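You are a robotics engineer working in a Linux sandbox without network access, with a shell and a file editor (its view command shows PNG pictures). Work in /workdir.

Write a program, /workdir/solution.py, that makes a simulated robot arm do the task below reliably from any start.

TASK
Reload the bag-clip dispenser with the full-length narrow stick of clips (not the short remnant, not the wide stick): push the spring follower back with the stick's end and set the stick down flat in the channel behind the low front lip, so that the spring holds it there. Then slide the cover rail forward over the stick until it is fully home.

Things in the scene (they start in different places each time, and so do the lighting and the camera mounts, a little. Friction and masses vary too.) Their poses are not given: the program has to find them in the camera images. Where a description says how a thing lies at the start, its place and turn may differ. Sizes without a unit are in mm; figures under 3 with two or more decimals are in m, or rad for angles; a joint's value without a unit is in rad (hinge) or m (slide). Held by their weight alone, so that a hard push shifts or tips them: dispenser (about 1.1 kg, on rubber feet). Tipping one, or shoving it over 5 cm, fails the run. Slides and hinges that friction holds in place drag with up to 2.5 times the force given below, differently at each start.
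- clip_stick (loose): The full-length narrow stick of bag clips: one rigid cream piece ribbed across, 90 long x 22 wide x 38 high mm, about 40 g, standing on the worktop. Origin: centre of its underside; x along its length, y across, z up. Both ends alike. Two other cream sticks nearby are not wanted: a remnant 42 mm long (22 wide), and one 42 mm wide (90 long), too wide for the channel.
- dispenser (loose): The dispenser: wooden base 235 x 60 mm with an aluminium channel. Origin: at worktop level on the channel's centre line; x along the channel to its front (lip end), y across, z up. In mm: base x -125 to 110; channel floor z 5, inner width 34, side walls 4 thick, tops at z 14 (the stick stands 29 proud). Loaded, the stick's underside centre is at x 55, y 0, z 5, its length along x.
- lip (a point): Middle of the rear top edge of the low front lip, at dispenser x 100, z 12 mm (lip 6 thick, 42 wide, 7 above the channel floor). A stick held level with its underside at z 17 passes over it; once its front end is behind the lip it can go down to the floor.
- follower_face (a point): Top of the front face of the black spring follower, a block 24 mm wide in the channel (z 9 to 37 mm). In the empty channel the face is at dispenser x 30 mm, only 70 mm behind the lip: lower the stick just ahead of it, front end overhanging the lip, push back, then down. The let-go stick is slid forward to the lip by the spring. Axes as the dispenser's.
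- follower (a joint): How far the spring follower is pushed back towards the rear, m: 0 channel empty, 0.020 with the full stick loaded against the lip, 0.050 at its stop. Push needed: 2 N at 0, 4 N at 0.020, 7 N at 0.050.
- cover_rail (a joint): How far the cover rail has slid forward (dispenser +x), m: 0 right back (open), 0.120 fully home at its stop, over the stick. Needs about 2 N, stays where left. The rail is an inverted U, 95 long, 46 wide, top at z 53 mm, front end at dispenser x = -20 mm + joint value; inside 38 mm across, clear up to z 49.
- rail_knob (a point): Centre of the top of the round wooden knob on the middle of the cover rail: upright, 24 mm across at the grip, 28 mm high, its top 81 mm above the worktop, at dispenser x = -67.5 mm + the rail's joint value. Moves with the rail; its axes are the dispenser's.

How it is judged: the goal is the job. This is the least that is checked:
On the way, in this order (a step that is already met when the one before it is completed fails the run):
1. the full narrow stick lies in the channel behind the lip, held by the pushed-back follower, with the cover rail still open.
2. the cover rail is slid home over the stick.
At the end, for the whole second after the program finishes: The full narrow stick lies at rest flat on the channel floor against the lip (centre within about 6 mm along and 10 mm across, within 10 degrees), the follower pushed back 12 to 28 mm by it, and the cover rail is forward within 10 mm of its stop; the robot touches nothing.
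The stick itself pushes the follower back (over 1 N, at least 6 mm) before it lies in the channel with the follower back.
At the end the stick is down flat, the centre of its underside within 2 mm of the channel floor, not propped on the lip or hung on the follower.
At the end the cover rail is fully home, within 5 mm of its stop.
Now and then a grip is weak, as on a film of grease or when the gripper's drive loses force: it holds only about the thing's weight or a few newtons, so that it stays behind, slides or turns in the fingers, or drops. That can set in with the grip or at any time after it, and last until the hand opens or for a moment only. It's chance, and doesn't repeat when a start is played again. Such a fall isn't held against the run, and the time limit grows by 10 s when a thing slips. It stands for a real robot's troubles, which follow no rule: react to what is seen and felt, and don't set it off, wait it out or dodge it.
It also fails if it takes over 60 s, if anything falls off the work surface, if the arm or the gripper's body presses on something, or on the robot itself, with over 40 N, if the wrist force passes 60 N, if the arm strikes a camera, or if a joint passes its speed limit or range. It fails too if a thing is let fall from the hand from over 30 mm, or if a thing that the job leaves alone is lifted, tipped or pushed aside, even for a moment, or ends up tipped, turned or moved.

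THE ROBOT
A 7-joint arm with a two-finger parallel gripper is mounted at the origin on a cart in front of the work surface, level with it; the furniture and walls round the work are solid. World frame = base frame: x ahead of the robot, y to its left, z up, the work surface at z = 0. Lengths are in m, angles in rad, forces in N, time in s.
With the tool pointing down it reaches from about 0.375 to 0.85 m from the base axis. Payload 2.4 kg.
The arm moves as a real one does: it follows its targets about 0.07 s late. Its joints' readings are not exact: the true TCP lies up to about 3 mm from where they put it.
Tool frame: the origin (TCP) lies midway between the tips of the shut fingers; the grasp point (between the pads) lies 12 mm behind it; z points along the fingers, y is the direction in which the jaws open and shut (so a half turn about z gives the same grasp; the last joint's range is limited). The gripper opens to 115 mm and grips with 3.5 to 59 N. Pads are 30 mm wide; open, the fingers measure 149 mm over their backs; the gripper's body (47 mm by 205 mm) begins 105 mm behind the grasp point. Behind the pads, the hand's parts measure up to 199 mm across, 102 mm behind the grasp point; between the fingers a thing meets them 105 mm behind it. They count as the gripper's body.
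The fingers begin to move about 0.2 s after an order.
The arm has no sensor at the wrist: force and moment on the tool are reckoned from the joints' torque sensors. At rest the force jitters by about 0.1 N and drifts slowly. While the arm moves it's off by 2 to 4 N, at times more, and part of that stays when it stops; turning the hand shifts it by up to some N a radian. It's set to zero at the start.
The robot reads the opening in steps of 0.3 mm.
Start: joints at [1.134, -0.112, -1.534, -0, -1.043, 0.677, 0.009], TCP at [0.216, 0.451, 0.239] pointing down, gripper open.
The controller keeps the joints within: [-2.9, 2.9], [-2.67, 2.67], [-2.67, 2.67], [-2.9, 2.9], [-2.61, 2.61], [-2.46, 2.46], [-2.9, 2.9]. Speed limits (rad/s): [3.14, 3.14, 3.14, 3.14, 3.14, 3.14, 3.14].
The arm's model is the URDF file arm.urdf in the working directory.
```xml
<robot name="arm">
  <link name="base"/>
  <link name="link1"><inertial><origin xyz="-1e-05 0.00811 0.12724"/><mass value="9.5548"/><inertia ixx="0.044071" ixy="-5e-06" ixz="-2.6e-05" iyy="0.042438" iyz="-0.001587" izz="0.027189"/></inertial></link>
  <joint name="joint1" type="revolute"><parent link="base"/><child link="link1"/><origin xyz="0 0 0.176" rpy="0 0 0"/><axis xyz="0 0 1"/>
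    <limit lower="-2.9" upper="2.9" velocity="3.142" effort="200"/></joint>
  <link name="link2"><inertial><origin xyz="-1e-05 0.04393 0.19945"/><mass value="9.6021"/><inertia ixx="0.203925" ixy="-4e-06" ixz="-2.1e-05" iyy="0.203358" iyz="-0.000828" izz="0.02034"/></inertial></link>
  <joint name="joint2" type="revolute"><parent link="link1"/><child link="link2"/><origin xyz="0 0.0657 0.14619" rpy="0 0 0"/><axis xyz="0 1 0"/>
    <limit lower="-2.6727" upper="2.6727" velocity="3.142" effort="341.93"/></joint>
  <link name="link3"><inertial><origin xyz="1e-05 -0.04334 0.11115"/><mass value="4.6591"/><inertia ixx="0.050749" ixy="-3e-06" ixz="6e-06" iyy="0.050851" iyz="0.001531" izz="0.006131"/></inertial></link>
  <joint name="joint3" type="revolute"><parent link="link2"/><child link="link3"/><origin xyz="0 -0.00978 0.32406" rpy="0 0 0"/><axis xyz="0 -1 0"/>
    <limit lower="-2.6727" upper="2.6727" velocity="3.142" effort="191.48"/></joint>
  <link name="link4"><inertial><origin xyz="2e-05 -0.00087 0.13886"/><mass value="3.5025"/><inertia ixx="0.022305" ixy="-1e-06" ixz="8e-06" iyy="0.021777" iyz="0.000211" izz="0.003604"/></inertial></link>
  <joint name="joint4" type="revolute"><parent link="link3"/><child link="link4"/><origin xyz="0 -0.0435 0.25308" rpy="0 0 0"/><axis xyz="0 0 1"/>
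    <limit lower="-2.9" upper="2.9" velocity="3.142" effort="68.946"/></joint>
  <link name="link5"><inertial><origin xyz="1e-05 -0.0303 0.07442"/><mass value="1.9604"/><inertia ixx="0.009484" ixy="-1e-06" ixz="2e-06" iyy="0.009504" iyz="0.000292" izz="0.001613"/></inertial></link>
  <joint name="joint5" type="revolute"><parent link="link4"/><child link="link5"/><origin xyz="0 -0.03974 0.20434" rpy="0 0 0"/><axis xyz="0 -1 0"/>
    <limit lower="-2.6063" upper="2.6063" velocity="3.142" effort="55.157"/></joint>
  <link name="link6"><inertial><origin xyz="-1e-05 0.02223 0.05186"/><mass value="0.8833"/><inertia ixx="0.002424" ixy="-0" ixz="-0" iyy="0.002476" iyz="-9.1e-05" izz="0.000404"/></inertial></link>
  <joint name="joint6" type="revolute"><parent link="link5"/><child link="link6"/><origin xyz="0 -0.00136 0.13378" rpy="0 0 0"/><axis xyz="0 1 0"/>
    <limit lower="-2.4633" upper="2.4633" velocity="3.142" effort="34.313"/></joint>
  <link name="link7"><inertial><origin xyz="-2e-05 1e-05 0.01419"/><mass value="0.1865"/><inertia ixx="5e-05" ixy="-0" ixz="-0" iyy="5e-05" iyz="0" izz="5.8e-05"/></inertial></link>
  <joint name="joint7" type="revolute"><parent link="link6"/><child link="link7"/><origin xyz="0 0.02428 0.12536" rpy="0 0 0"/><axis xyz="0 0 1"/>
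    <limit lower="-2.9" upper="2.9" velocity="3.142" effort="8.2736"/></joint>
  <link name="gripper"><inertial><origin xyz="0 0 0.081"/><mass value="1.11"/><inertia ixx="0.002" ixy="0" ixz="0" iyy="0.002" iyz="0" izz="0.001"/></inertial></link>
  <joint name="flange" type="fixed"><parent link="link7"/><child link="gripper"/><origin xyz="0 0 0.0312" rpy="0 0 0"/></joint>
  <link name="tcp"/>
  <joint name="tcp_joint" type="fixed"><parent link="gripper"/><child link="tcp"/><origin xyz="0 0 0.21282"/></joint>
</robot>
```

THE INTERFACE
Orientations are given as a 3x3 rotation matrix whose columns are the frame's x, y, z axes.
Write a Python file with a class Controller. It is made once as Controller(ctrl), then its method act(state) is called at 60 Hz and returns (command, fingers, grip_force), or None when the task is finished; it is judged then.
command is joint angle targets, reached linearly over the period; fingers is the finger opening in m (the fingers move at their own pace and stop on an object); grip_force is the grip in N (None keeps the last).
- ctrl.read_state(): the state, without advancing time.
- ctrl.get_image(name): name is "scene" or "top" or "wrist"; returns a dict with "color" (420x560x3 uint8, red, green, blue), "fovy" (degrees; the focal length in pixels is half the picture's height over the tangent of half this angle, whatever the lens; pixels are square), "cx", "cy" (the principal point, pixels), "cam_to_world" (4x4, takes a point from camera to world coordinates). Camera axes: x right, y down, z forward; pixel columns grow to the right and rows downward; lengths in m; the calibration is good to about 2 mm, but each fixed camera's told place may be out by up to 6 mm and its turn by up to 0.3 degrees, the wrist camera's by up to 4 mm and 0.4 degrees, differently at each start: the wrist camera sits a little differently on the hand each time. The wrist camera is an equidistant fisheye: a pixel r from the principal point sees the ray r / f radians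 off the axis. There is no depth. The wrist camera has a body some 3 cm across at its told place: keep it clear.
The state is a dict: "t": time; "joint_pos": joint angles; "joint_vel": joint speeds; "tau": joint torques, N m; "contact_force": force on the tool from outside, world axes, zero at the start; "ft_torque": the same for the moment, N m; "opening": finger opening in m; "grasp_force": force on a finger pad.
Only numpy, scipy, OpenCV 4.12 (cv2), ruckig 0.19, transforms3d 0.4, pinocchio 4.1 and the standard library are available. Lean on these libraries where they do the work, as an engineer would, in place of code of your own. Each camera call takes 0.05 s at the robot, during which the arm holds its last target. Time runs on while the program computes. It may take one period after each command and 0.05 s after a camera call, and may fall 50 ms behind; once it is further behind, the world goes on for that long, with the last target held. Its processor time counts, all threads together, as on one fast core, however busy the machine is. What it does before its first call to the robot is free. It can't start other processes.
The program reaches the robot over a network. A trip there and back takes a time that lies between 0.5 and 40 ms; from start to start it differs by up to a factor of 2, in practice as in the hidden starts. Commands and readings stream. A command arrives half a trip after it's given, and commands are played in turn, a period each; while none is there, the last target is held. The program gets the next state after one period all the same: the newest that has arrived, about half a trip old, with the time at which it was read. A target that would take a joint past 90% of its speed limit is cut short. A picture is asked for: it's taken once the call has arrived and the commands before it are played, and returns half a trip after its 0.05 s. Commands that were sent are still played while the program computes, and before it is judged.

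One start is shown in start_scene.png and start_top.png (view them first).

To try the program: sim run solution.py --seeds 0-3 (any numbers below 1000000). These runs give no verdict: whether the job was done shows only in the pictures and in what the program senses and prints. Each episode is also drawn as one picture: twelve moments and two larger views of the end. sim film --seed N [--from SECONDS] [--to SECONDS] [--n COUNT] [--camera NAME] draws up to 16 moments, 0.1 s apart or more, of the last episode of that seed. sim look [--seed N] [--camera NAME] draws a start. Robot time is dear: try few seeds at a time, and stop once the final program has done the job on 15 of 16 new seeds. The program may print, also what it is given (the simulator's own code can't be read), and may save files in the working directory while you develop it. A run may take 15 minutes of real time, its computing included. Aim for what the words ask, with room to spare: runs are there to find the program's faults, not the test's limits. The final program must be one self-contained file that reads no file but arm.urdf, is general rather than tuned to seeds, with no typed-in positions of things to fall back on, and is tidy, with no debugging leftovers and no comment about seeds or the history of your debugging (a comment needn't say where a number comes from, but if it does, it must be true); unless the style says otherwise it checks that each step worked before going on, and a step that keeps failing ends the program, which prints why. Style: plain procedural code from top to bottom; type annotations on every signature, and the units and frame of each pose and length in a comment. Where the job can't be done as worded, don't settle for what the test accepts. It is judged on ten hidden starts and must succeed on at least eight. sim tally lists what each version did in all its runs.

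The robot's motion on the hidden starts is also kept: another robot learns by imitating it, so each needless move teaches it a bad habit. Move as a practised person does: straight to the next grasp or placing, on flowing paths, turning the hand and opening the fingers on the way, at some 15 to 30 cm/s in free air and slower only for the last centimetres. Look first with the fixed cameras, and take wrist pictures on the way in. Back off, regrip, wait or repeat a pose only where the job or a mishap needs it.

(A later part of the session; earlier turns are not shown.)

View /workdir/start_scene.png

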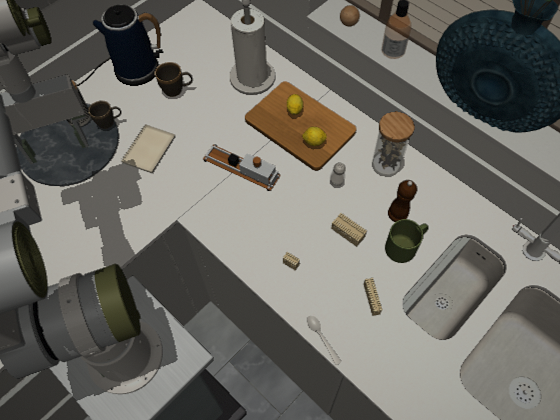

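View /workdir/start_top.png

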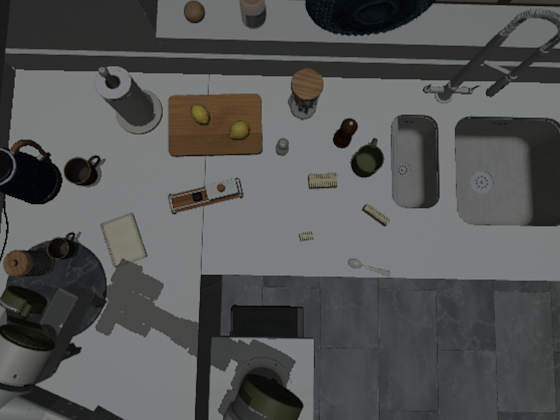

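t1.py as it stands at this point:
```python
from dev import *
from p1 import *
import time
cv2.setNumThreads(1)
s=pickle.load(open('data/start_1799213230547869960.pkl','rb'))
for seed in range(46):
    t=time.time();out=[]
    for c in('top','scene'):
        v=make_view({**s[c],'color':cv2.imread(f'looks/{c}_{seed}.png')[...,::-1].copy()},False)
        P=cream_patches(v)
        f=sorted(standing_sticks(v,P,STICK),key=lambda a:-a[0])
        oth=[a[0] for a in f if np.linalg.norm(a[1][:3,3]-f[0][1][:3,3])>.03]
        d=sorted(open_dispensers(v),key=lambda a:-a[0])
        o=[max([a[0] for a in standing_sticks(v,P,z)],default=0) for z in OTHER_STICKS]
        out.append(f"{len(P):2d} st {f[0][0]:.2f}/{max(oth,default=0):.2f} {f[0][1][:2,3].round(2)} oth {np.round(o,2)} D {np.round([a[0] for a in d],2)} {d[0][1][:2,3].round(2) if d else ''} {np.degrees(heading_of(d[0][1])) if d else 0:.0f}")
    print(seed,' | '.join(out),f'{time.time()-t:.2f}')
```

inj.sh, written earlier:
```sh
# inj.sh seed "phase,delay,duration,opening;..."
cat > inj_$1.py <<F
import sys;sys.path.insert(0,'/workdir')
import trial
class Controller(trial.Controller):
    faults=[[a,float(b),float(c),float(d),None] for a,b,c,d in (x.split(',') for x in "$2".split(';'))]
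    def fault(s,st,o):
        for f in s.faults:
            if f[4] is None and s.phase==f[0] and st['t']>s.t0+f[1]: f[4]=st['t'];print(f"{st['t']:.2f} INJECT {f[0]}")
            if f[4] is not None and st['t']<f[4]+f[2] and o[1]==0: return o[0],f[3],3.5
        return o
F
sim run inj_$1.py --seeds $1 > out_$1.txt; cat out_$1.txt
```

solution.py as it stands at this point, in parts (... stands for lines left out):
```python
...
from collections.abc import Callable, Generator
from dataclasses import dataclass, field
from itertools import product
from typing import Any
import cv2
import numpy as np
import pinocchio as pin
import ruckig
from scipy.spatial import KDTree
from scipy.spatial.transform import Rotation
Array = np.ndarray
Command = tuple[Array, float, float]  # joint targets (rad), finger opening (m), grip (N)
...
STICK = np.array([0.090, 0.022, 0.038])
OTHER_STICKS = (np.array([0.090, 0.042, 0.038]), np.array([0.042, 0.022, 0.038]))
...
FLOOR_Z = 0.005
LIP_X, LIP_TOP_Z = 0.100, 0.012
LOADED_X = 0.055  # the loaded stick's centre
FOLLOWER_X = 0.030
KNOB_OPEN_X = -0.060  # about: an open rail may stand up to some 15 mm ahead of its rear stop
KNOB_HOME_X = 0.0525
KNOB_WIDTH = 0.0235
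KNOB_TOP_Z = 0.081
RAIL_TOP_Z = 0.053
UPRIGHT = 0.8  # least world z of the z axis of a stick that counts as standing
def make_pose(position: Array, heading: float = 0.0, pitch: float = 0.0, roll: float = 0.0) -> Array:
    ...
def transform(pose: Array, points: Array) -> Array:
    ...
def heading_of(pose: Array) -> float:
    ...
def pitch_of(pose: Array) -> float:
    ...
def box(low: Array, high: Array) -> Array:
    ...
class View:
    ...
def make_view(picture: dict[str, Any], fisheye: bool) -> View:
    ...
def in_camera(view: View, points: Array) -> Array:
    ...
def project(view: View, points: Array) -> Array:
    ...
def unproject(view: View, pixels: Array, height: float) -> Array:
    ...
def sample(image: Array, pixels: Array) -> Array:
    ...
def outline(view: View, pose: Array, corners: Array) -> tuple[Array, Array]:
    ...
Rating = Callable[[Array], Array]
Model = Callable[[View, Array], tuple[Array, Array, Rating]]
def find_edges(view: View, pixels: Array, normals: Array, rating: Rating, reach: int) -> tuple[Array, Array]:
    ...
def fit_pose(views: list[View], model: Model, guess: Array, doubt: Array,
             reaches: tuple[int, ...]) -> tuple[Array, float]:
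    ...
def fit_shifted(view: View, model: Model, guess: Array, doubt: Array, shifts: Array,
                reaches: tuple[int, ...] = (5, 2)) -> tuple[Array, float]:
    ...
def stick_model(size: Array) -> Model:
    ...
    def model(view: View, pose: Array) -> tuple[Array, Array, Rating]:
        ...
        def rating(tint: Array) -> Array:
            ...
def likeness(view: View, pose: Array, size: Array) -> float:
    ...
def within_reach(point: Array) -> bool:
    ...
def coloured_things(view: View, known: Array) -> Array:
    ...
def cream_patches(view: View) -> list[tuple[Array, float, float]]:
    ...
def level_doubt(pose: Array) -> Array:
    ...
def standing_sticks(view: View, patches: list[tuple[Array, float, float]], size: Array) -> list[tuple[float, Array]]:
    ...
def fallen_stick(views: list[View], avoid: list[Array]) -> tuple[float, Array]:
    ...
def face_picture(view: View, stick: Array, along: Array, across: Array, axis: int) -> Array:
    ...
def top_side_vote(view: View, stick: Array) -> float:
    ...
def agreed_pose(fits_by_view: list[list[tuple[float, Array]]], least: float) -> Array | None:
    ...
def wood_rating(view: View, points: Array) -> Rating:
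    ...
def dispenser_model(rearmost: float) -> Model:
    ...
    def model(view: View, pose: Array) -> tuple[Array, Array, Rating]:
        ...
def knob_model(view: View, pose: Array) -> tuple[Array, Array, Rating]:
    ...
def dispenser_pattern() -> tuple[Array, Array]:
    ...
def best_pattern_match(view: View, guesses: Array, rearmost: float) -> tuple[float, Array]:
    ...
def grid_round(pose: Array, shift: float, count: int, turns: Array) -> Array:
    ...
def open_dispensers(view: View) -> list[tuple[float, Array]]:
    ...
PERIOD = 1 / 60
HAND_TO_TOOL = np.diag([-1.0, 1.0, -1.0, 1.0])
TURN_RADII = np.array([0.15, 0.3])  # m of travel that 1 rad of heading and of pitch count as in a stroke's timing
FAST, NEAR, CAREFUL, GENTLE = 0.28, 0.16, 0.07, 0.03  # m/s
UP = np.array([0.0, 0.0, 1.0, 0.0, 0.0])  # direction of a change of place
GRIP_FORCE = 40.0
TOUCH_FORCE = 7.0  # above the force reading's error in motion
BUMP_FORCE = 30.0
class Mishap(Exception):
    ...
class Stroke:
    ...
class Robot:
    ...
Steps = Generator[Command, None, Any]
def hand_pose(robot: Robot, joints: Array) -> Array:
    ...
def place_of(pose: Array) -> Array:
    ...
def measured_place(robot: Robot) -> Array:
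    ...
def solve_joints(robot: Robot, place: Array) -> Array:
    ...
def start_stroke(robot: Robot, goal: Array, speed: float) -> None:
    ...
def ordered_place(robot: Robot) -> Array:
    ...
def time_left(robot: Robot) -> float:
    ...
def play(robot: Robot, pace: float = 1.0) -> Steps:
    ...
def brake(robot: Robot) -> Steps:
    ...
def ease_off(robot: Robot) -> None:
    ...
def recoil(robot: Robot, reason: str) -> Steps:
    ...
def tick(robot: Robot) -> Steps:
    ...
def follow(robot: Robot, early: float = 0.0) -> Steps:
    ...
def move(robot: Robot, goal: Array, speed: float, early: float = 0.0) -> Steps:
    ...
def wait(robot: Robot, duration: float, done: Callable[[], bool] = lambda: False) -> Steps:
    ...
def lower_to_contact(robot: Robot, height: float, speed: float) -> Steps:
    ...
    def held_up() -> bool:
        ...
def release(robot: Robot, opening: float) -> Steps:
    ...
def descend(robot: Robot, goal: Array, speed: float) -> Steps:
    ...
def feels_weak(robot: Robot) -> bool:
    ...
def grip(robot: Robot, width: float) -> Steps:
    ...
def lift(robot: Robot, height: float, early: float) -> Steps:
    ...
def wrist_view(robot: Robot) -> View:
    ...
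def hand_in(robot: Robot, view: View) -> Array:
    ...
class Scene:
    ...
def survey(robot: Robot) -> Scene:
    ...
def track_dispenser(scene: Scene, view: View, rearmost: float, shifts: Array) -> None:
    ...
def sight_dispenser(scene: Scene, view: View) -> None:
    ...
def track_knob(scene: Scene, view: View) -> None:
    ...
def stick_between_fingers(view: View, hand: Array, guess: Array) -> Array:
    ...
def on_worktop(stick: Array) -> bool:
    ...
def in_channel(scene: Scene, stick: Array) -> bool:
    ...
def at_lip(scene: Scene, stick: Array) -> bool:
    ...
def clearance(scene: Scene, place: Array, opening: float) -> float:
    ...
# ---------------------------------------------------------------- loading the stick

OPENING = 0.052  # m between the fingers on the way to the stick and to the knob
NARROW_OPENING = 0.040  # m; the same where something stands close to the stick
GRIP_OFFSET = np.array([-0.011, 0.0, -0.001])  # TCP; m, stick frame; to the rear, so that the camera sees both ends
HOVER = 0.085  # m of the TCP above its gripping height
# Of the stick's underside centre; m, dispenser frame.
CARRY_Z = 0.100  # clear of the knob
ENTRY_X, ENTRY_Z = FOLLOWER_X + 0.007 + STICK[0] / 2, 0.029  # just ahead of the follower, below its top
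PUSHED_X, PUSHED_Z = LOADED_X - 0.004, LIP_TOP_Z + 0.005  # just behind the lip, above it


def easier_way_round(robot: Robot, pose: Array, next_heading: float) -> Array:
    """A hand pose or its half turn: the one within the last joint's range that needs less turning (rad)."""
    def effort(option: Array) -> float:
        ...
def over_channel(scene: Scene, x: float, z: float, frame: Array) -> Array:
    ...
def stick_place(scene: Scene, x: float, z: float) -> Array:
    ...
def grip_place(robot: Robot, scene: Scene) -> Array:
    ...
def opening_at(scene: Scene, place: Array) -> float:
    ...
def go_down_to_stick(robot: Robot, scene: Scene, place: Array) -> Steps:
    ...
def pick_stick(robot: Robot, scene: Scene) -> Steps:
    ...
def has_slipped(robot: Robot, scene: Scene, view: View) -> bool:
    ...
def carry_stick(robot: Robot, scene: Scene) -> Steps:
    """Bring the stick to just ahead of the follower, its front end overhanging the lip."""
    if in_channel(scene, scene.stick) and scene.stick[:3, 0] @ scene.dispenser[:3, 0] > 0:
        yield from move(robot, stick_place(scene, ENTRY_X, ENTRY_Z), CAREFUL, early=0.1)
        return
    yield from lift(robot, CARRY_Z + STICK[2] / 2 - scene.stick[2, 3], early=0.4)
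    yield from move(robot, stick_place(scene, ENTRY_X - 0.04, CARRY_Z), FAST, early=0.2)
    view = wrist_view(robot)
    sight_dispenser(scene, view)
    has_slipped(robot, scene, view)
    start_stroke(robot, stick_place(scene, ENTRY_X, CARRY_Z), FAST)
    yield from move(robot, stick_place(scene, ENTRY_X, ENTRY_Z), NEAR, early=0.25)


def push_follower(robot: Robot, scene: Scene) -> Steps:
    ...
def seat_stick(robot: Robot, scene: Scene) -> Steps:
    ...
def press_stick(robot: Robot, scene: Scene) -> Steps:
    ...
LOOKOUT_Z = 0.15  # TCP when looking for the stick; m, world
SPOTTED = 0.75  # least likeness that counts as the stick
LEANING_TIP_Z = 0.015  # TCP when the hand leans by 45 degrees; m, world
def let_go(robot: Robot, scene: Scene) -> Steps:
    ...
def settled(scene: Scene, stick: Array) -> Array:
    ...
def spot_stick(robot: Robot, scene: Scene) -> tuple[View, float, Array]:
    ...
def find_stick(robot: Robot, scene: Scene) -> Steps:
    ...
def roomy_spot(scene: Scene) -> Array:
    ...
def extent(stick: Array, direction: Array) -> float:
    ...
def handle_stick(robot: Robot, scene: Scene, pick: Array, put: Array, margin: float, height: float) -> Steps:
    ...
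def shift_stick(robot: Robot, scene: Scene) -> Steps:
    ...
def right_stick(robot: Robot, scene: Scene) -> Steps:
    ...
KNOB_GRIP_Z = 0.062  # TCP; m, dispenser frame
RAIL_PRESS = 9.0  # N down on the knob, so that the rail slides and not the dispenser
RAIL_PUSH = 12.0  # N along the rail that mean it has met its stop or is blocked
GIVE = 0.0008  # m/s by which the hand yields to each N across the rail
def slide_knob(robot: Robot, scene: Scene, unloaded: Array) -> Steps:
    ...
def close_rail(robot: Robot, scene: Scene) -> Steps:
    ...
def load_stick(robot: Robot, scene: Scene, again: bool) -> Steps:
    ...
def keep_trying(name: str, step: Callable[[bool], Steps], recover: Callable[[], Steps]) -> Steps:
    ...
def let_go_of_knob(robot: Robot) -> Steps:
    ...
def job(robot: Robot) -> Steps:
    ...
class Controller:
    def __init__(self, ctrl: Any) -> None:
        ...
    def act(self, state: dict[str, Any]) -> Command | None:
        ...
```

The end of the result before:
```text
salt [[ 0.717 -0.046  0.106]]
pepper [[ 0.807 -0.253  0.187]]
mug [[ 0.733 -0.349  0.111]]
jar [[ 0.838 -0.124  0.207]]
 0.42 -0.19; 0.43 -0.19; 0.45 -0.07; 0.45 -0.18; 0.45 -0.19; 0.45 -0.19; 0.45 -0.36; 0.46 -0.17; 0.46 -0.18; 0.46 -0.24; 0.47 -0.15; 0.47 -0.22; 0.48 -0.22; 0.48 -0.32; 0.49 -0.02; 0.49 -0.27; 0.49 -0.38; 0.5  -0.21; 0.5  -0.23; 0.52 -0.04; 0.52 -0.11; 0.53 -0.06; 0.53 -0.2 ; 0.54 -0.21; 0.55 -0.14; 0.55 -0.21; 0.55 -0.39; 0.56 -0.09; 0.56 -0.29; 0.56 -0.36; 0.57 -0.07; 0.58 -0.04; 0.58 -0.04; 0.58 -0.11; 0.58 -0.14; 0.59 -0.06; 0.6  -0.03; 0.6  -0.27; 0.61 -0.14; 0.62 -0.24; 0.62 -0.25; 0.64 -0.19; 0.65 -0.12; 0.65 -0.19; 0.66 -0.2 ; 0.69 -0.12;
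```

```bash
cd /workdir && python t1.py | awk '{print}' > t1out.txt; python - <<'E'
import re,cv2,numpy as np
rows=[]
for l in open('/workdir/t1out.txt'):
    s=int(l.split()[0]);b=re.findall(r'\[([^\]]*)\]',l)
    st=[float(x) for x in b[0].split()];d=[float(x) for x in b[3].split()]
    rows.append((st[0],s,st,d))
rows.sort(reverse=True)
T=[]
for r in rows[:12]:
    print(r[1:]);im=cv2.imread(f'/workdir/looks/top_{r[1]}.png')[50:270,150:430];im=cv2.resize(im,None,fx=1.7,fy=1.7)
    cv2.putText(im,str(r[1]),(5,25),0,.8,(0,0,255),2);T.append(im)
cv2.imwrite('/workdir/m1.png',np.vstack([np.hstack(T[i:i+4]) for i in(0,4,8)]))
print(sorted(r[3] for r in rows if r[3])[-8:])
E
```

View /workdir/m1.png

```text
(10, [0.69, -0.12], [0.57, 0.17])
(14, [0.66, -0.2], [0.46, 0.25])
(34, [0.65, -0.19], [0.57, 0.22])
(5, [0.65, -0.12], [0.56, 0.21])
(20, [0.64, -0.19], [0.42, 0.18])
(25, [0.62, -0.24], [0.54, 0.14])
(22, [0.62, -0.25], [0.53, 0.16])
(15, [0.61, -0.14], [0.45, 0.23])
(37, [0.6, -0.27], [0.53, 0.25])
(2, [0.6, -0.03], [0.55, 0.17])
(6, [0.59, -0.06], [0.5, 0.17])
(39, [0.58, -0.04], [0.5, 0.29])
[[0.6, 0.19], [0.62, 0.14], [0.63, 0.26], [0.63, 0.28], [0.64, 0.09], [0.64, 0.11], [0.66, 0.14], [0.67, 0.07]]
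```

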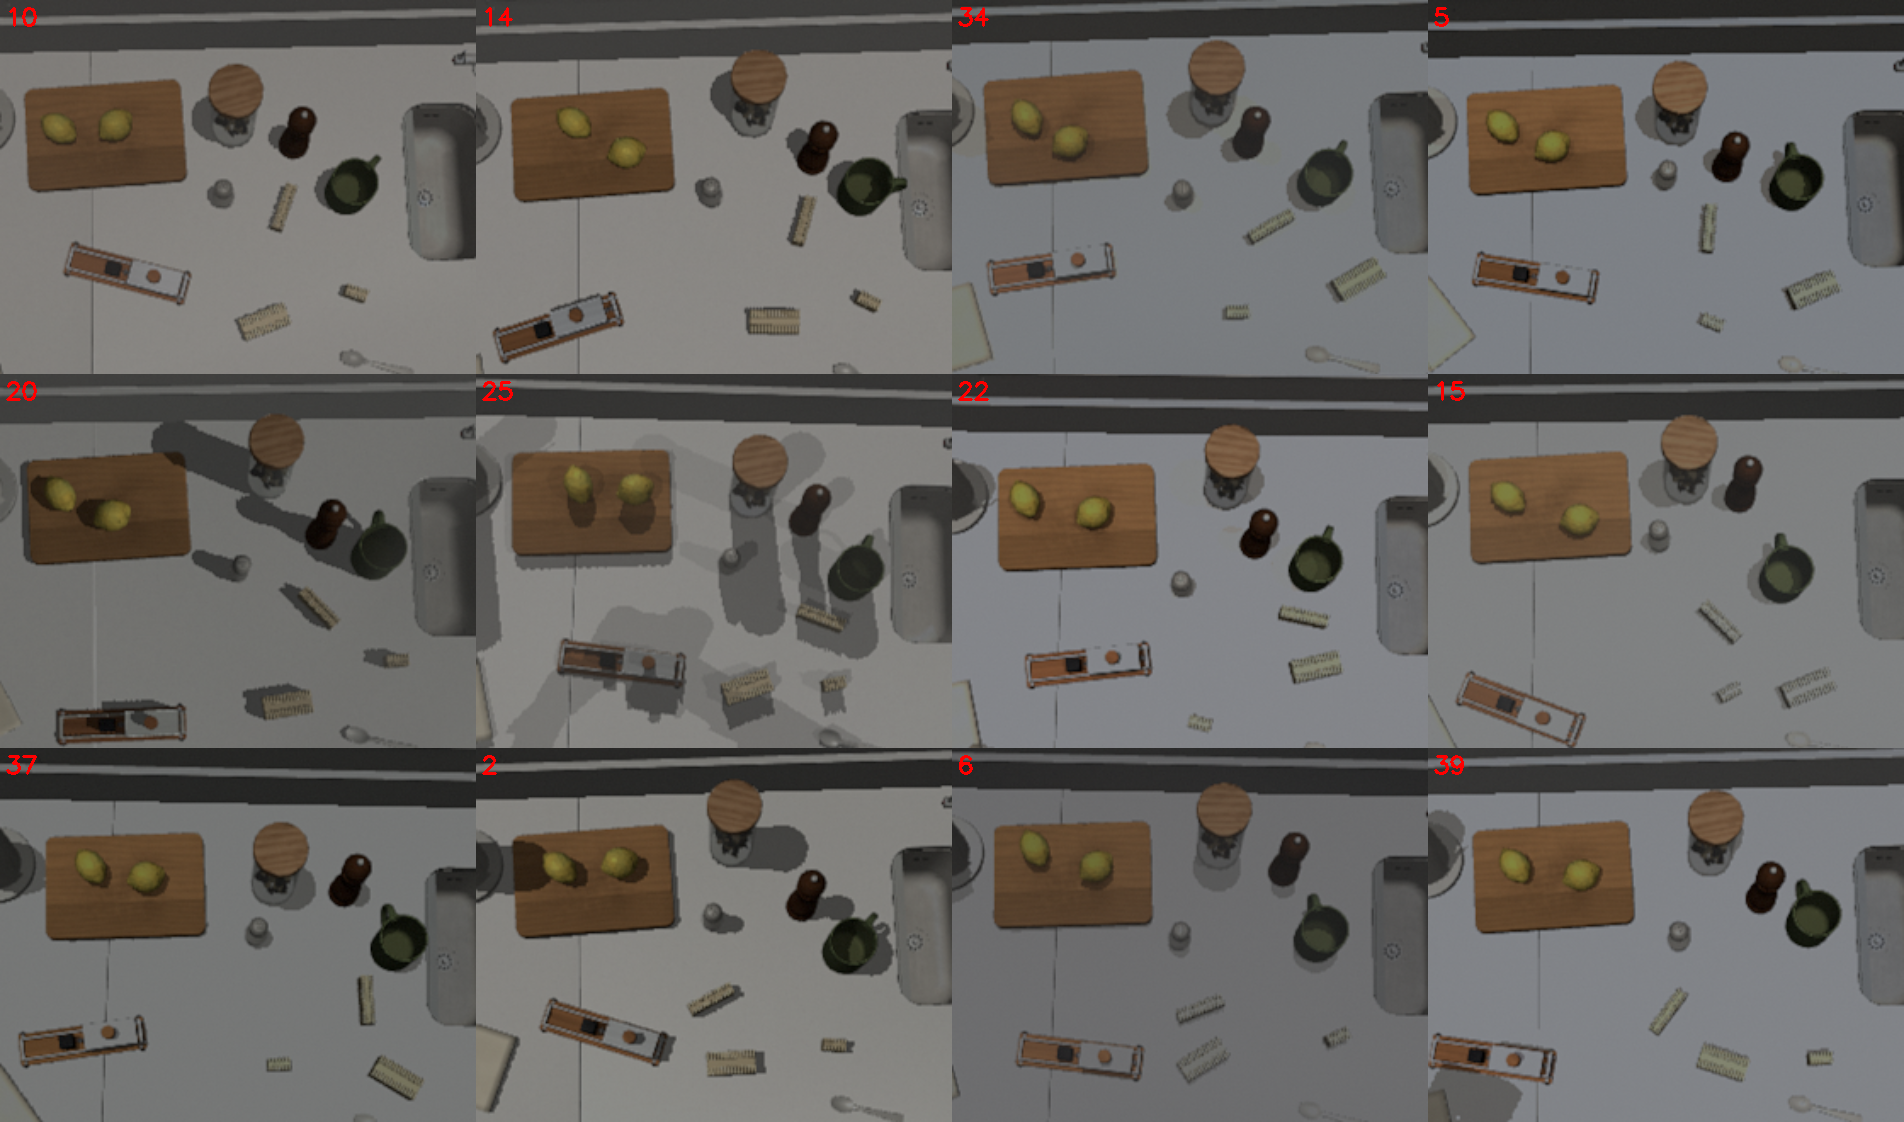

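```bash
cd /workdir && python - <<'E'
def sub(f,a,b):
    s=open(f).read();assert s.count(a)==1,(f,a,s.count(a));open(f,'w').write(s.replace(a,b))
sub('p3.py','CARRY_Z = 0.100  # clear of the knob\n','LIFT_Z = 0.125  # clear of small things that stand about the sticks\nCARRY_Z = 0.100  # clear of the knob\n')
sub('p3.py','lift(robot, CARRY_Z + STICK[2] / 2 - scene.stick[2, 3], early=0.4)','lift(robot, LIFT_Z + STICK[2] / 2 - scene.stick[2, 3], early=0.45)')
E
cat p1.py p2.py p3.py > solution.py; cat inj.sh; bash inj.sh 104 "slide_knob,0.5,0.5,0.04"
```

```text
# inj.sh seed "phase,delay,duration,opening;..."
cat > inj_$1.py <<F
import sys;sys.path.insert(0,'/workdir')
import trial
class Controller(trial.Controller):
    faults=[[a,float(b),float(c),float(d),None] for a,b,c,d in (x.split(',') for x in "$2".split(';'))]
    def fault(s,st,o):
        for f in s.faults:
            if f[4] is None and s.phase==f[0] and st['t']>s.t0+f[1]: f[4]=st['t'];print(f"{st['t']:.2f} INJECT {f[0]}")
            if f[4] is not None and st['t']<f[4]+f[2] and o[1]==0: return o[0],f[3],3.5
        return o
F
sim run inj_$1.py --seeds $1 > out_$1.txt; cat out_$1.txt
seed 104: ran (20.4 s, 0.05 s of it while the program computed)
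  peaks (forces smoothed over 0.04 s; joint_speed as a share of its limit): {'wrist_N': 22.38, 'joint_speed': 0.24}
  printed:
    survey [0.4494 0.2344] 72 [ 0.4967 -0.1936] 2
    3.10 stick [ 499.3 -194.7   17.8] h 39.8 p 0.0 f 0.96
        clearance 11 place [ 0.4909 -0.2017  0.018   0.6946  0.    ] open 0.040
    5.03 held [0.8 2.  0.5] h -0.1 p -0.0 f 0.92
    7.69 dispenser [-0.   1.9  0.2] h -0.1 p -0.0 f 0.90
    7.69 held [ 0.1  0.  -0.2] h -0.1 p -0.0 f 0.90
    9.88 dispenser [-0.   0.3  0.3] h 0.1 p -0.0 f 0.95
    9.88 held [0.2 0.  1.1] h -0.1 p -0.0 f 0.93 | in disp [51.  -0.5 36.6] zw 37.0
    10.68 contact True 0.3
    11.01 dispenser [0.1 0.2 0.3] h -0.1 p -0.0 f 1.00
    11.01 held [ 7.9 -0.9  5. ] h 0.0 p -0.0 f 0.86 | in disp [55.5  0.4 26.3] zw 27.0
    12.29 dispenser [ 0.4 -1.2  0.4] h 0.1 p -0.0 f 0.63
    12.29 knob [-56.4   0.4  -0. ] h -0.0 p 0.0 f 1.00
    13.38 INJECT slide_knob
    13.42 WEAK slide_knob
    closing the rail, try 1: the fingers lost their hold
    15.70 dispenser [-0.4  0.9  0. ] h -0.0 p 0.0 f 1.00
    15.70 knob [-7.7  0.2 -0. ] h -0.0 p 0.0 f 1.00
    18.29 dispenser [-0.1 -0.   0. ] h -0.1 p -0.0 f 1.00
    18.29 knob [52.   0.7 -0. ] h 0.0 p 0.0 f 1.00
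    Done: the stick is loaded and the rail is home.
    data/run_6359.pkl
seed 104 drawn, picture: /workdir/pics/film_40_104.png
1 run
```

```bash
cd /workdir && python - <<'E'
import pickle,numpy as np,cv2,solution as S
np.set_printoptions(precision=2,suppress=True,linewidth=200)
log,pics,notes=pickle.load(open('data/run_6359.pkl','rb'))
for st,o,op,mp in log:
    if 9.8<st['t']<11.2: print(f"{st['t']:.2f} ord {op[2]*1000:.2f} meas {mp[2]*1000:.2f} F {np.array(st['contact_force'])} open {st['opening']*1000:.1f} g {st['grasp_force']:.0f}")
T=[]
for i,n,px,pose,vp in notes:
    if n=='held':
        im=cv2.resize(pics[i][2]['color'][...,::-1][130:330,230:350],None,fx=4,fy=4,interpolation=cv2.INTER_CUBIC)
        for p in px: cv2.circle(im,(int((p[0]-230+.5)*4),int((p[1]-130+.5)*4)),1,(0,0,255),-1)
        T.append(im);print(pics[i][0],vp[:3,3]*1000,pose[:3,3]*1000)
cv2.imwrite('m1.png',np.hstack(T))
E
```

View /workdir/m1.png

```text
9.82 ord 34.78 meas 35.06 F [ 2.36  4.69 -0.46] open 21.9 g 40
9.83 ord 34.78 meas 34.99 F [ 2.44  4.6  -0.6 ] open 21.9 g 40
9.85 ord 34.78 meas 34.93 F [ 2.48  4.64 -0.52] open 21.9 g 40
9.87 ord 34.78 meas 34.88 F [ 2.64  4.33 -0.51] open 21.9 g 40
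9.88 ord 34.78 meas 34.84 F [ 2.52  4.15 -0.19] open 21.9 g 40
9.97 ord 34.77 meas 34.76 F [ 2.23  3.87 -0.25] open 21.9 g 40
9.99 ord 34.76 meas 34.77 F [ 2.19  3.94 -0.49] open 21.9 g 40
10.01 ord 34.73 meas 34.77 F [ 2.22  3.98 -0.44] open 21.9 g 40
10.03 ord 34.69 meas 34.76 F [ 2.16  4.02 -0.38] open 21.9 g 40
10.04 ord 34.63 meas 34.76 F [ 2.09  4.01 -0.31] open 21.9 g 40
10.06 ord 34.54 meas 34.76 F [ 2.12  4.07 -0.26] open 21.9 g 40
10.07 ord 34.42 meas 34.76 F [ 2.16  4.09 -0.34] open 21.9 g 40
10.09 ord 34.27 meas 34.76 F [ 2.18  4.03 -0.35] open 21.9 g 40
10.11 ord 34.08 meas 34.76 F [ 2.04  4.01 -0.34] open 21.9 g 40
10.12 ord 33.85 meas 34.76 F [ 1.99  3.95 -0.02] open 21.9 g 40
10.14 ord 33.58 meas 34.75 F [1.94 4.01 0.24] open 21.9 g 40
10.16 ord 33.26 meas 34.71 F [1.73 3.97 0.48] open 21.9 g 40
10.18 ord 32.91 meas 34.63 F [2.03 4.11 0.19] open 21.9 g 40
10.19 ord 32.53 meas 34.51 F [2.36 4.18 0.12] open 21.9 g 40
10.21 ord 32.11 meas 34.36 F [ 2.72  4.26 -0.13] open 21.9 g 40
10.22 ord 31.67 meas 34.17 F [ 2.95  4.09 -0.2 ] open 21.9 g 40
10.24 ord 31.21 meas 33.96 F [2.66 4.65 0.05] open 21.9 g 40
10.26 ord 30.74 meas 33.75 F [ 2.63  4.67 -0.11] open 21.9 g 40
10.28 ord 30.25 meas 33.55 F [ 2.45  4.2  -0.02] open 21.9 g 40
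10.29 ord 29.76 meas 33.36 F [2.65 4.41 0.51] open 21.9 g 40
10.31 ord 29.26 meas 33.18 F [2.19 4.61 0.52] open 21.9 g 40
10.32 ord 28.76 meas 33.00 F [1.99 4.6  0.49] open 21.9 g 40
10.34 ord 28.26 meas 32.82 F [2.28 4.46 0.6 ] open 21.9 g 40
10.36 ord 27.76 meas 32.63 F [2.3  4.78 0.45] open 21.9 g 40
10.38 ord 27.26 meas 32.42 F [2.84 4.82 0.8 ] open 21.9 g 40
10.39 ord 26.76 meas 32.17 F [2.15 4.92 0.88] open 21.9 g 40
10.41 ord 26.26 meas 31.86 F [1.93 4.62 1.11] open 21.9 g 40
10.43 ord 25.77 meas 31.46 F [1.85 3.96 1.03] open 21.9 g 40
10.44 ord 25.30 meas 30.97 F [1.33 3.71 1.14] open 21.9 g 40
10.46 ord 24.84 meas 30.39 F [1.69 3.85 1.45] open 21.9 g 40
10.47 ord 24.41 meas 29.75 F [1.41 3.53 1.46] open 21.9 g 40
10.49 ord 23.99 meas 29.08 F [0.85 3.82 0.85] open 21.9 g 40
10.51 ord 23.61 meas 28.39 F [1.4  4.09 1.07] open 21.9 g 40
10.53 ord 23.26 meas 27.71 F [1.21 4.35 0.89] open 21.9 g 40
10.54 ord 22.95 meas 27.03 F [0.94 4.3  0.49] open 21.9 g 40
10.56 ord 22.68 meas 26.38 F [1.63 4.28 0.13] open 21.9 g 40
10.57 ord 22.45 meas 25.76 F [1.81 4.84 0.59] open 21.9 g 40
10.59 ord 22.27 meas 25.16 F [1.62 4.62 0.31] open 21.9 g 40
10.61 ord 22.12 meas 24.60 F [1.52 4.69 0.28] open 21.9 g 40
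10.62 ord 22.01 meas 24.09 F [2.04 4.72 0.32] open 21.9 g 40
10.64 ord 21.92 meas 23.62 F [1.91 4.39 0.84] open 21.9 g 40
10.66 ord 21.86 meas 23.21 F [1.81 4.84 0.96] open 21.9 g 40
10.68 ord 21.87 meas 23.05 F [ 0.78  4.66 11.69] open 21.9 g 40
10.69 ord 21.91 meas 23.13 F [0.42 4.86 1.28] open 21.9 g 40
10.71 ord 22.02 meas 23.06 F [0.54 4.73 9.44] open 21.9 g 40
10.72 ord 22.23 meas 23.08 F [0.36 4.55 5.89] open 21.9 g 40
10.74 ord 22.52 meas 23.07 F [0.06 4.22 8.49] open 21.9 g 40
10.76 ord 22.86 meas 23.07 F [-0.15  4.23  8.65] open 21.9 g 40
10.78 ord 23.20 meas 23.07 F [-0.19  4.44  8.57] open 21.9 g 40
10.79 ord 23.52 meas 23.07 F [-0.2   4.6   8.43] open 21.9 g 40
10.81 ord 23.78 meas 23.07 F [-0.19  4.58  8.27] open 21.9 g 40
10.82 ord 23.94 meas 23.06 F [-0.14  4.39  8.46] open 21.9 g 40
10.84 ord 24.02 meas 23.06 F [-0.07  4.2   8.39] open 21.9 g 40
10.86 ord 24.04 meas 23.06 F [-0.13  4.26  8.34] open 21.9 g 40
10.88 ord 24.05 meas 23.07 F [-0.17  4.33  8.38] open 21.9 g 40
10.89 ord 24.05 meas 23.07 F [-0.16  4.38  8.25] open 21.9 g 40
10.91 ord 24.05 meas 23.06 F [0.27 4.58 7.24] open 21.9 g 11
10.93 ord 24.05 meas 22.91 F [1.16 2.75 2.17] open 22.9 g 0
10.94 ord 24.05 meas 22.52 F [1.18 1.3  1.28] open 23.9 g 0
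10.96 ord 24.05 meas 22.00 F [-0.33  1.3   1.22] open 25.3 g 0
10.97 ord 24.05 meas 21.46 F [-0.77  0.53  0.25] open 27.0 g 0
10.99 ord 24.05 meas 21.05 F [-0.15 -0.38 -1.01] open 28.7 g 0
11.01 ord 24.05 meas 20.85 F [ 0.02  0.38 -1.48] open 30.4 g 0
11.11 ord 24.07 meas 22.16 F [ 0.97  1.   -0.06] open 42.4 g 0
11.12 ord 24.13 meas 22.10 F [ 1.17  1.19 -0.69] open 44.5 g 0
11.14 ord 24.24 meas 21.90 F [ 0.36  0.39 -1.3 ] open 46.5 g 0
11.16 ord 24.43 meas 21.62 F [-0.11 -0.16 -0.6 ] open 48.2 g 0
11.18 ord 24.71 meas 21.33 F [-0.98  0.08 -0.96] open 49.2 g 0
11.19 ord 25.10 meas 21.11 F [-1.71 -0.25 -1.49] open 49.9 g 0
5.025 [ 537.9  -146.26  210.95] [ 498.66 -192.67   19.48]
7.6917 [472.92 321.45 312.62] [463.38 261.61 120.97]
9.8833 [477.75 342.38 227.4 ] [469.69 282.45  37.05]
11.0083 [475.82 340.59 213.18] [470.2  287.01  26.98]
```

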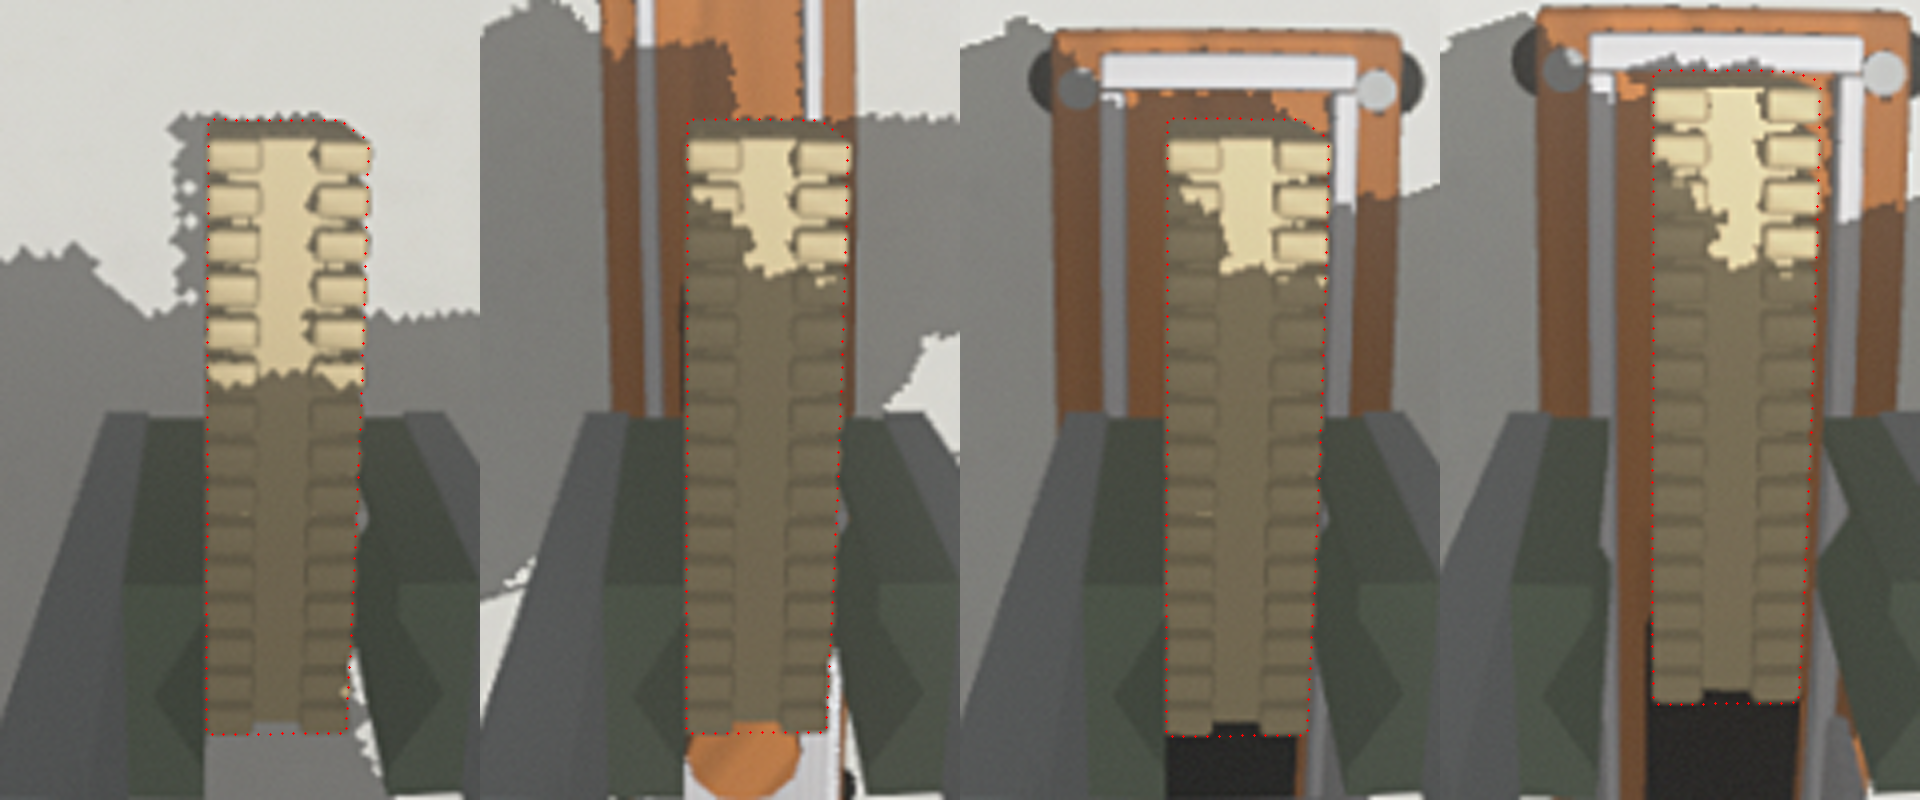

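```bash
cd /workdir && md5sum solution.py && sim run solution.py --seeds 300-303
```

```text
0760f31758952f671ce8b06764c44a9d  solution.py
seed 300: ran (16.85 s, 0.08 s of it while the program computed)
  peaks (forces smoothed over 0.04 s; joint_speed as a share of its limit): {'wrist_N': 18.0, 'joint_speed': 0.22}
  printed:
    Done: the stick is loaded and the rail is home.
seed 301: ran (15.49 s, 0.08 s of it while the program computed)
  peaks (forces smoothed over 0.04 s; joint_speed as a share of its limit): {'wrist_N': 17.22, 'joint_speed': 0.41}
  printed:
    Done: the stick is loaded and the rail is home.
seed 302: ran (26.71 s, 0.09 s of it while the program computed)
  peaks (forces smoothed over 0.04 s; joint_speed as a share of its limit): {'wrist_N': 20.61, 'joint_speed': 0.31}
  printed:
    loading the stick, try 1: the stick is not between the fingers as it should be
    Done: the stick is loaded and the rail is home.
seed 303: ran (17.64 s, 0.07 s of it while the program computed)
  peaks (forces smoothed over 0.04 s; joint_speed as a share of its limit): {'wrist_N': 16.17, 'joint_speed': 0.25}
  printed:
    Done: the stick is loaded and the rail is home.
seed 300 drawn, picture: /workdir/pics/film_44_300.png
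seed 301 drawn, picture: /workdir/pics/film_44_301.png
seed 302 drawn, picture: /workdir/pics/film_44_302.png
seed 303 drawn, picture: /workdir/pics/film_44_303.png
4 run
```

```bash
cd /workdir && sim film --seed 302 --from 4 --to 22 --n 16 --camera wrist
```

View /workdir/pics/film_44_302.png

```text
picture: /workdir/pics/part_3_302.png
```

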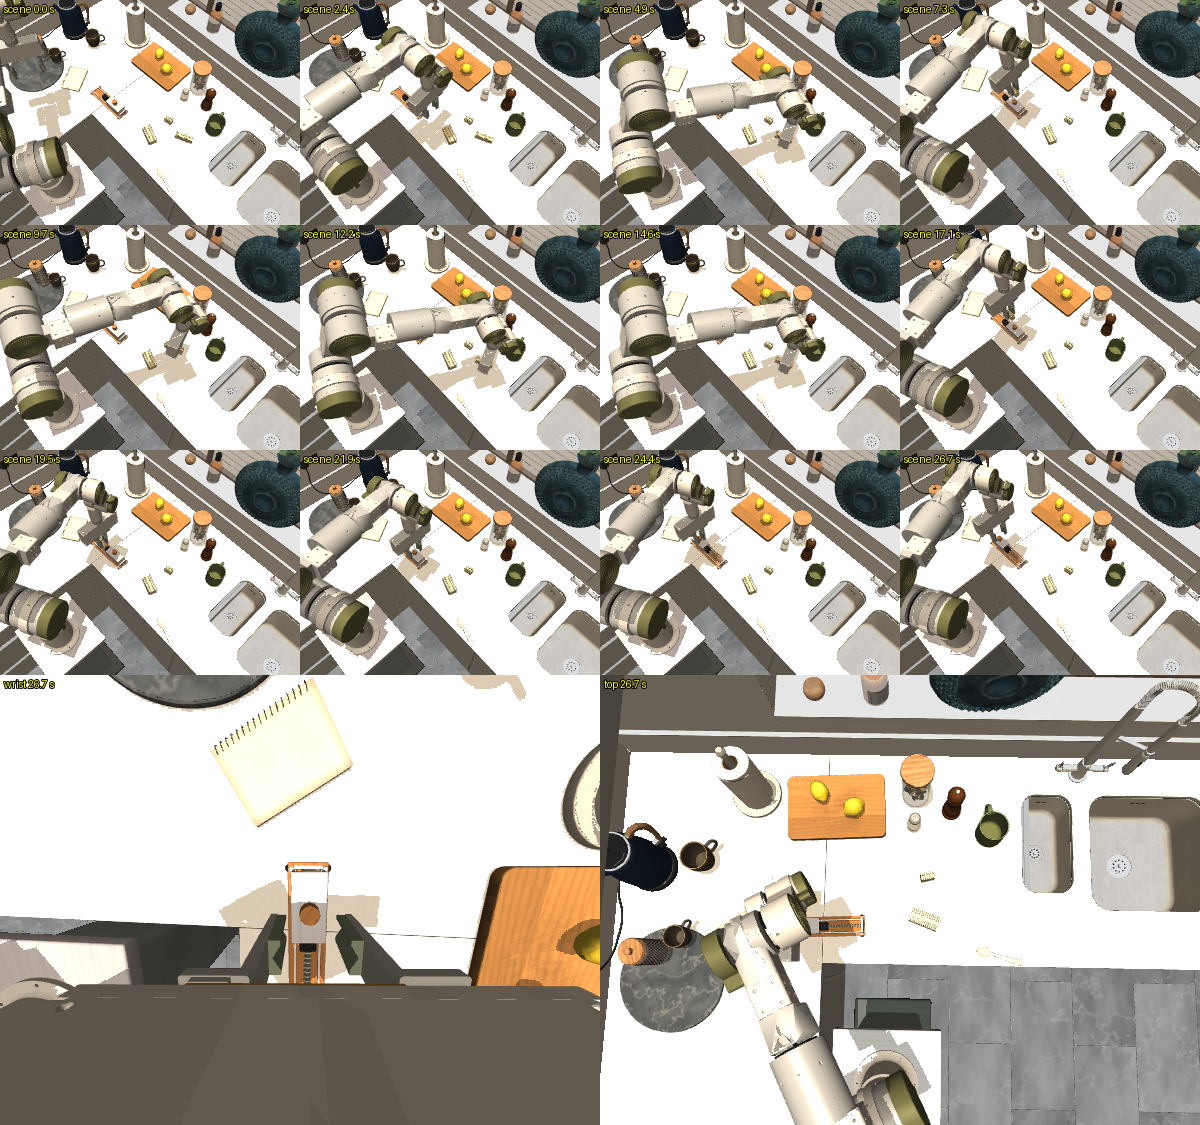

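View /workdir/pics/part_3_302.png

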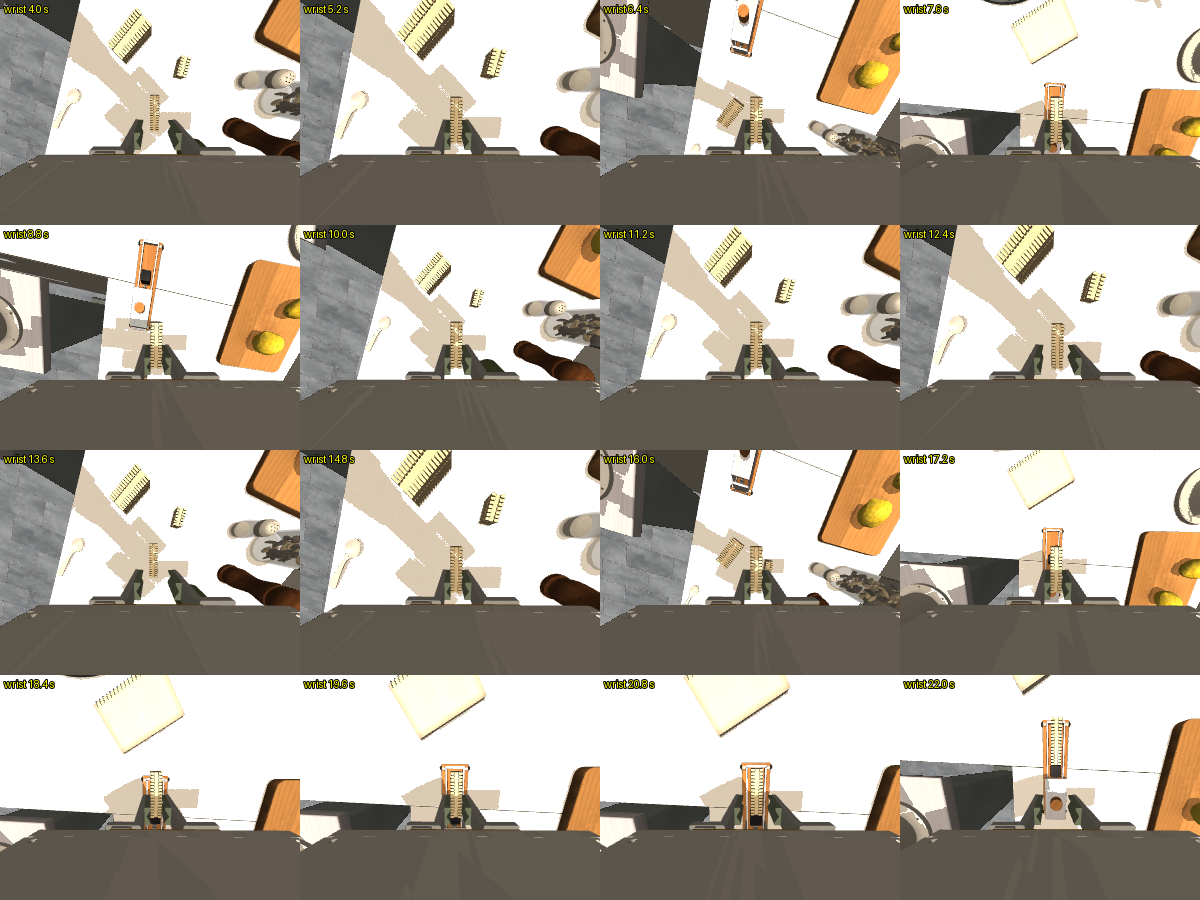

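```bash
cd /workdir && sim run trial.py --seeds 302 | tee out.txt
```

```text
seed 302: ran (52.84 s, 0.21 s of it while the program computed)
  peaks (forces smoothed over 0.04 s; joint_speed as a share of its limit): {'wrist_N': 19.64, 'joint_speed': 0.32}
  printed:
    survey [0.4547 0.1944] 94 [ 0.5954 -0.2366] 2
    3.46 stick [ 595.6 -238.9   17.5] h 113.5 p 0.0 f 0.86
        clearance 77 place [ 0.6    -0.2489  0.018   1.9802  0.    ] open 0.052
    4.81 held [ 0.3  0.3 -0.9] h -0.1 p -0.0 f 0.91
    7.56 dispenser [0.4 2.6 0.1] h -2.2 p 0.0 f 0.91
    7.56 held [-0.1 -0.  -0.8] h -0.1 p -0.0 f 0.47
    loading the stick, try 1: the stick is not between the fingers as it should be
    11.79 contact True -0.1
    13.01 fallen1 [ 597.1 -239.7   15.2] h 113.1 p 1.2 f 0.86
        up [-0.0215  0.0001  0.9998]
    13.15 stick [ 597.  -239.6   16. ] h 113.3 p 0.0 f 0.87
        clearance 75 place [ 0.6013 -0.2497  0.018   1.9771  0.    ] open 0.052
    14.50 held [ 1.1 -0.3 -0.1] h 0.0 p -0.0 f 0.91
    loading the stick, try 2: the grip has gone weak
    16.13 contact False -4.0
    17.37 fallen1 [ 596.9 -239.9   16. ] h 113.2 p 1.0 f 0.88
        up [-0.0169  0.0011  0.9999]
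    17.45 stick [ 597.  -240.    16.2] h 113.2 p 0.0 f 0.88
        clearance 75 place [ 0.6013 -0.2501  0.018   1.9749  0.    ] open 0.052
    18.80 held [ 0.9 -0.3 -0.1] h 0.0 p -0.0 f 0.91
    21.37 WEAK carry_stick
    21.57 dispenser [0.1 2.2 0. ] h -2.1 p 0.0 f 0.91
    21.57 held [-1.4  0.1 -4.7] h -0.1 p 0.0 f 0.53
    loading the stick, try 3: the stick is not between the fingers as it should be
    25.68 contact True 6.7
    26.88 fallen1 [ 598.5 -240.8   15.2] h 112.9 p 1.4 f 0.87
        up [-0.0238  0.0009  0.9997]
    27.00 stick [ 598.3 -240.7   16.1] h 113.0 p 0.0 f 0.87
        clearance 74 place [ 0.6026 -0.2508  0.018   1.9714  0.    ] open 0.052
    28.35 held [ 1.2 -0.2  0.2] h 0.0 p -0.0 f 0.90
    31.12 dispenser [-0.   2.2  0. ] h 0.3 p 0.0 f 0.90
    31.12 held [-0.3  0.3 -0.5] h -0.4 p -0.0 f 0.59
    33.30 dispenser [0.1 0.6 0.1] h 0.0 p 0.0 f 0.92
    33.30 held [10.5 -0.3  0.5] h -0.0 p 0.0 f 0.57 | in disp [61.9 -1.2 36.4] zw 36.5
    34.11 dispenser [ 0.1 -0.2  0.1] h 0.0 p 0.0 f 0.93
    34.11 held [ 8.9 -0.2  4.5] h -0.2 p -0.0 f 0.55 | in disp [60.4 -0.6 40.4] zw 40.7
    loading the stick, try 4: the stick is not between the fingers as it should be
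    35.44 contact False -0.9
    37.06 fallen1 [450.3 235.8  20.3] h 92.2 p 0.0 f 0.70
        up [-0.0003 -0.0021  1.    ]
    37.06 fallen1 [759.5 -75.4  43.8] h -102.7 p 89.3 f 0.77
        up [-0.9999  0.0092 -0.0087]
    40.19 fallen2 [ 814.1 -155.7   86.4] h -73.9 p 86.3 f 0.09
        up [-0.9979 -0.0647  0.0061]
    loading the stick, try 5: the wrist camera cannot make out how the stick lies
    41.12 fallen1 [ 814.2 -165.1   90.3] h -68.9 p 89.4 f 0.70
        up [-1.     -0.0098  0.0015]
    41.12 fallen1 [502.5 157.5  11.3] h 173.0 p -0.0 f 0.88
        up [ 0.0007  1.     -0.0005]
    44.19 fallen2 [450.1 249.   27.2] h 92.0 p -0.6 f 0.76
        up [0.0103 0.0079 0.9999]
        vote 2.909
        vote 3.135
    46.19 contact True 2.1
    47.79 dispenser [ 0.3 -1.   0.1] h -0.1 p -0.0 f 0.66
    47.79 knob [-65.2   0.4  -0. ] h 0.0 p 0.0 f 0.92
    50.71 dispenser [ 1.5 -0.   0. ] h -0.3 p -0.0 f 1.00
    50.71 knob [52.   2.1 -0. ] h 0.0 p 0.0 f 0.59
    Done: the stick is loaded and the rail is home.
    data/run_2771.pkl
seed 302 drawn, picture: /workdir/pics/film_45_302.png
1 run
```

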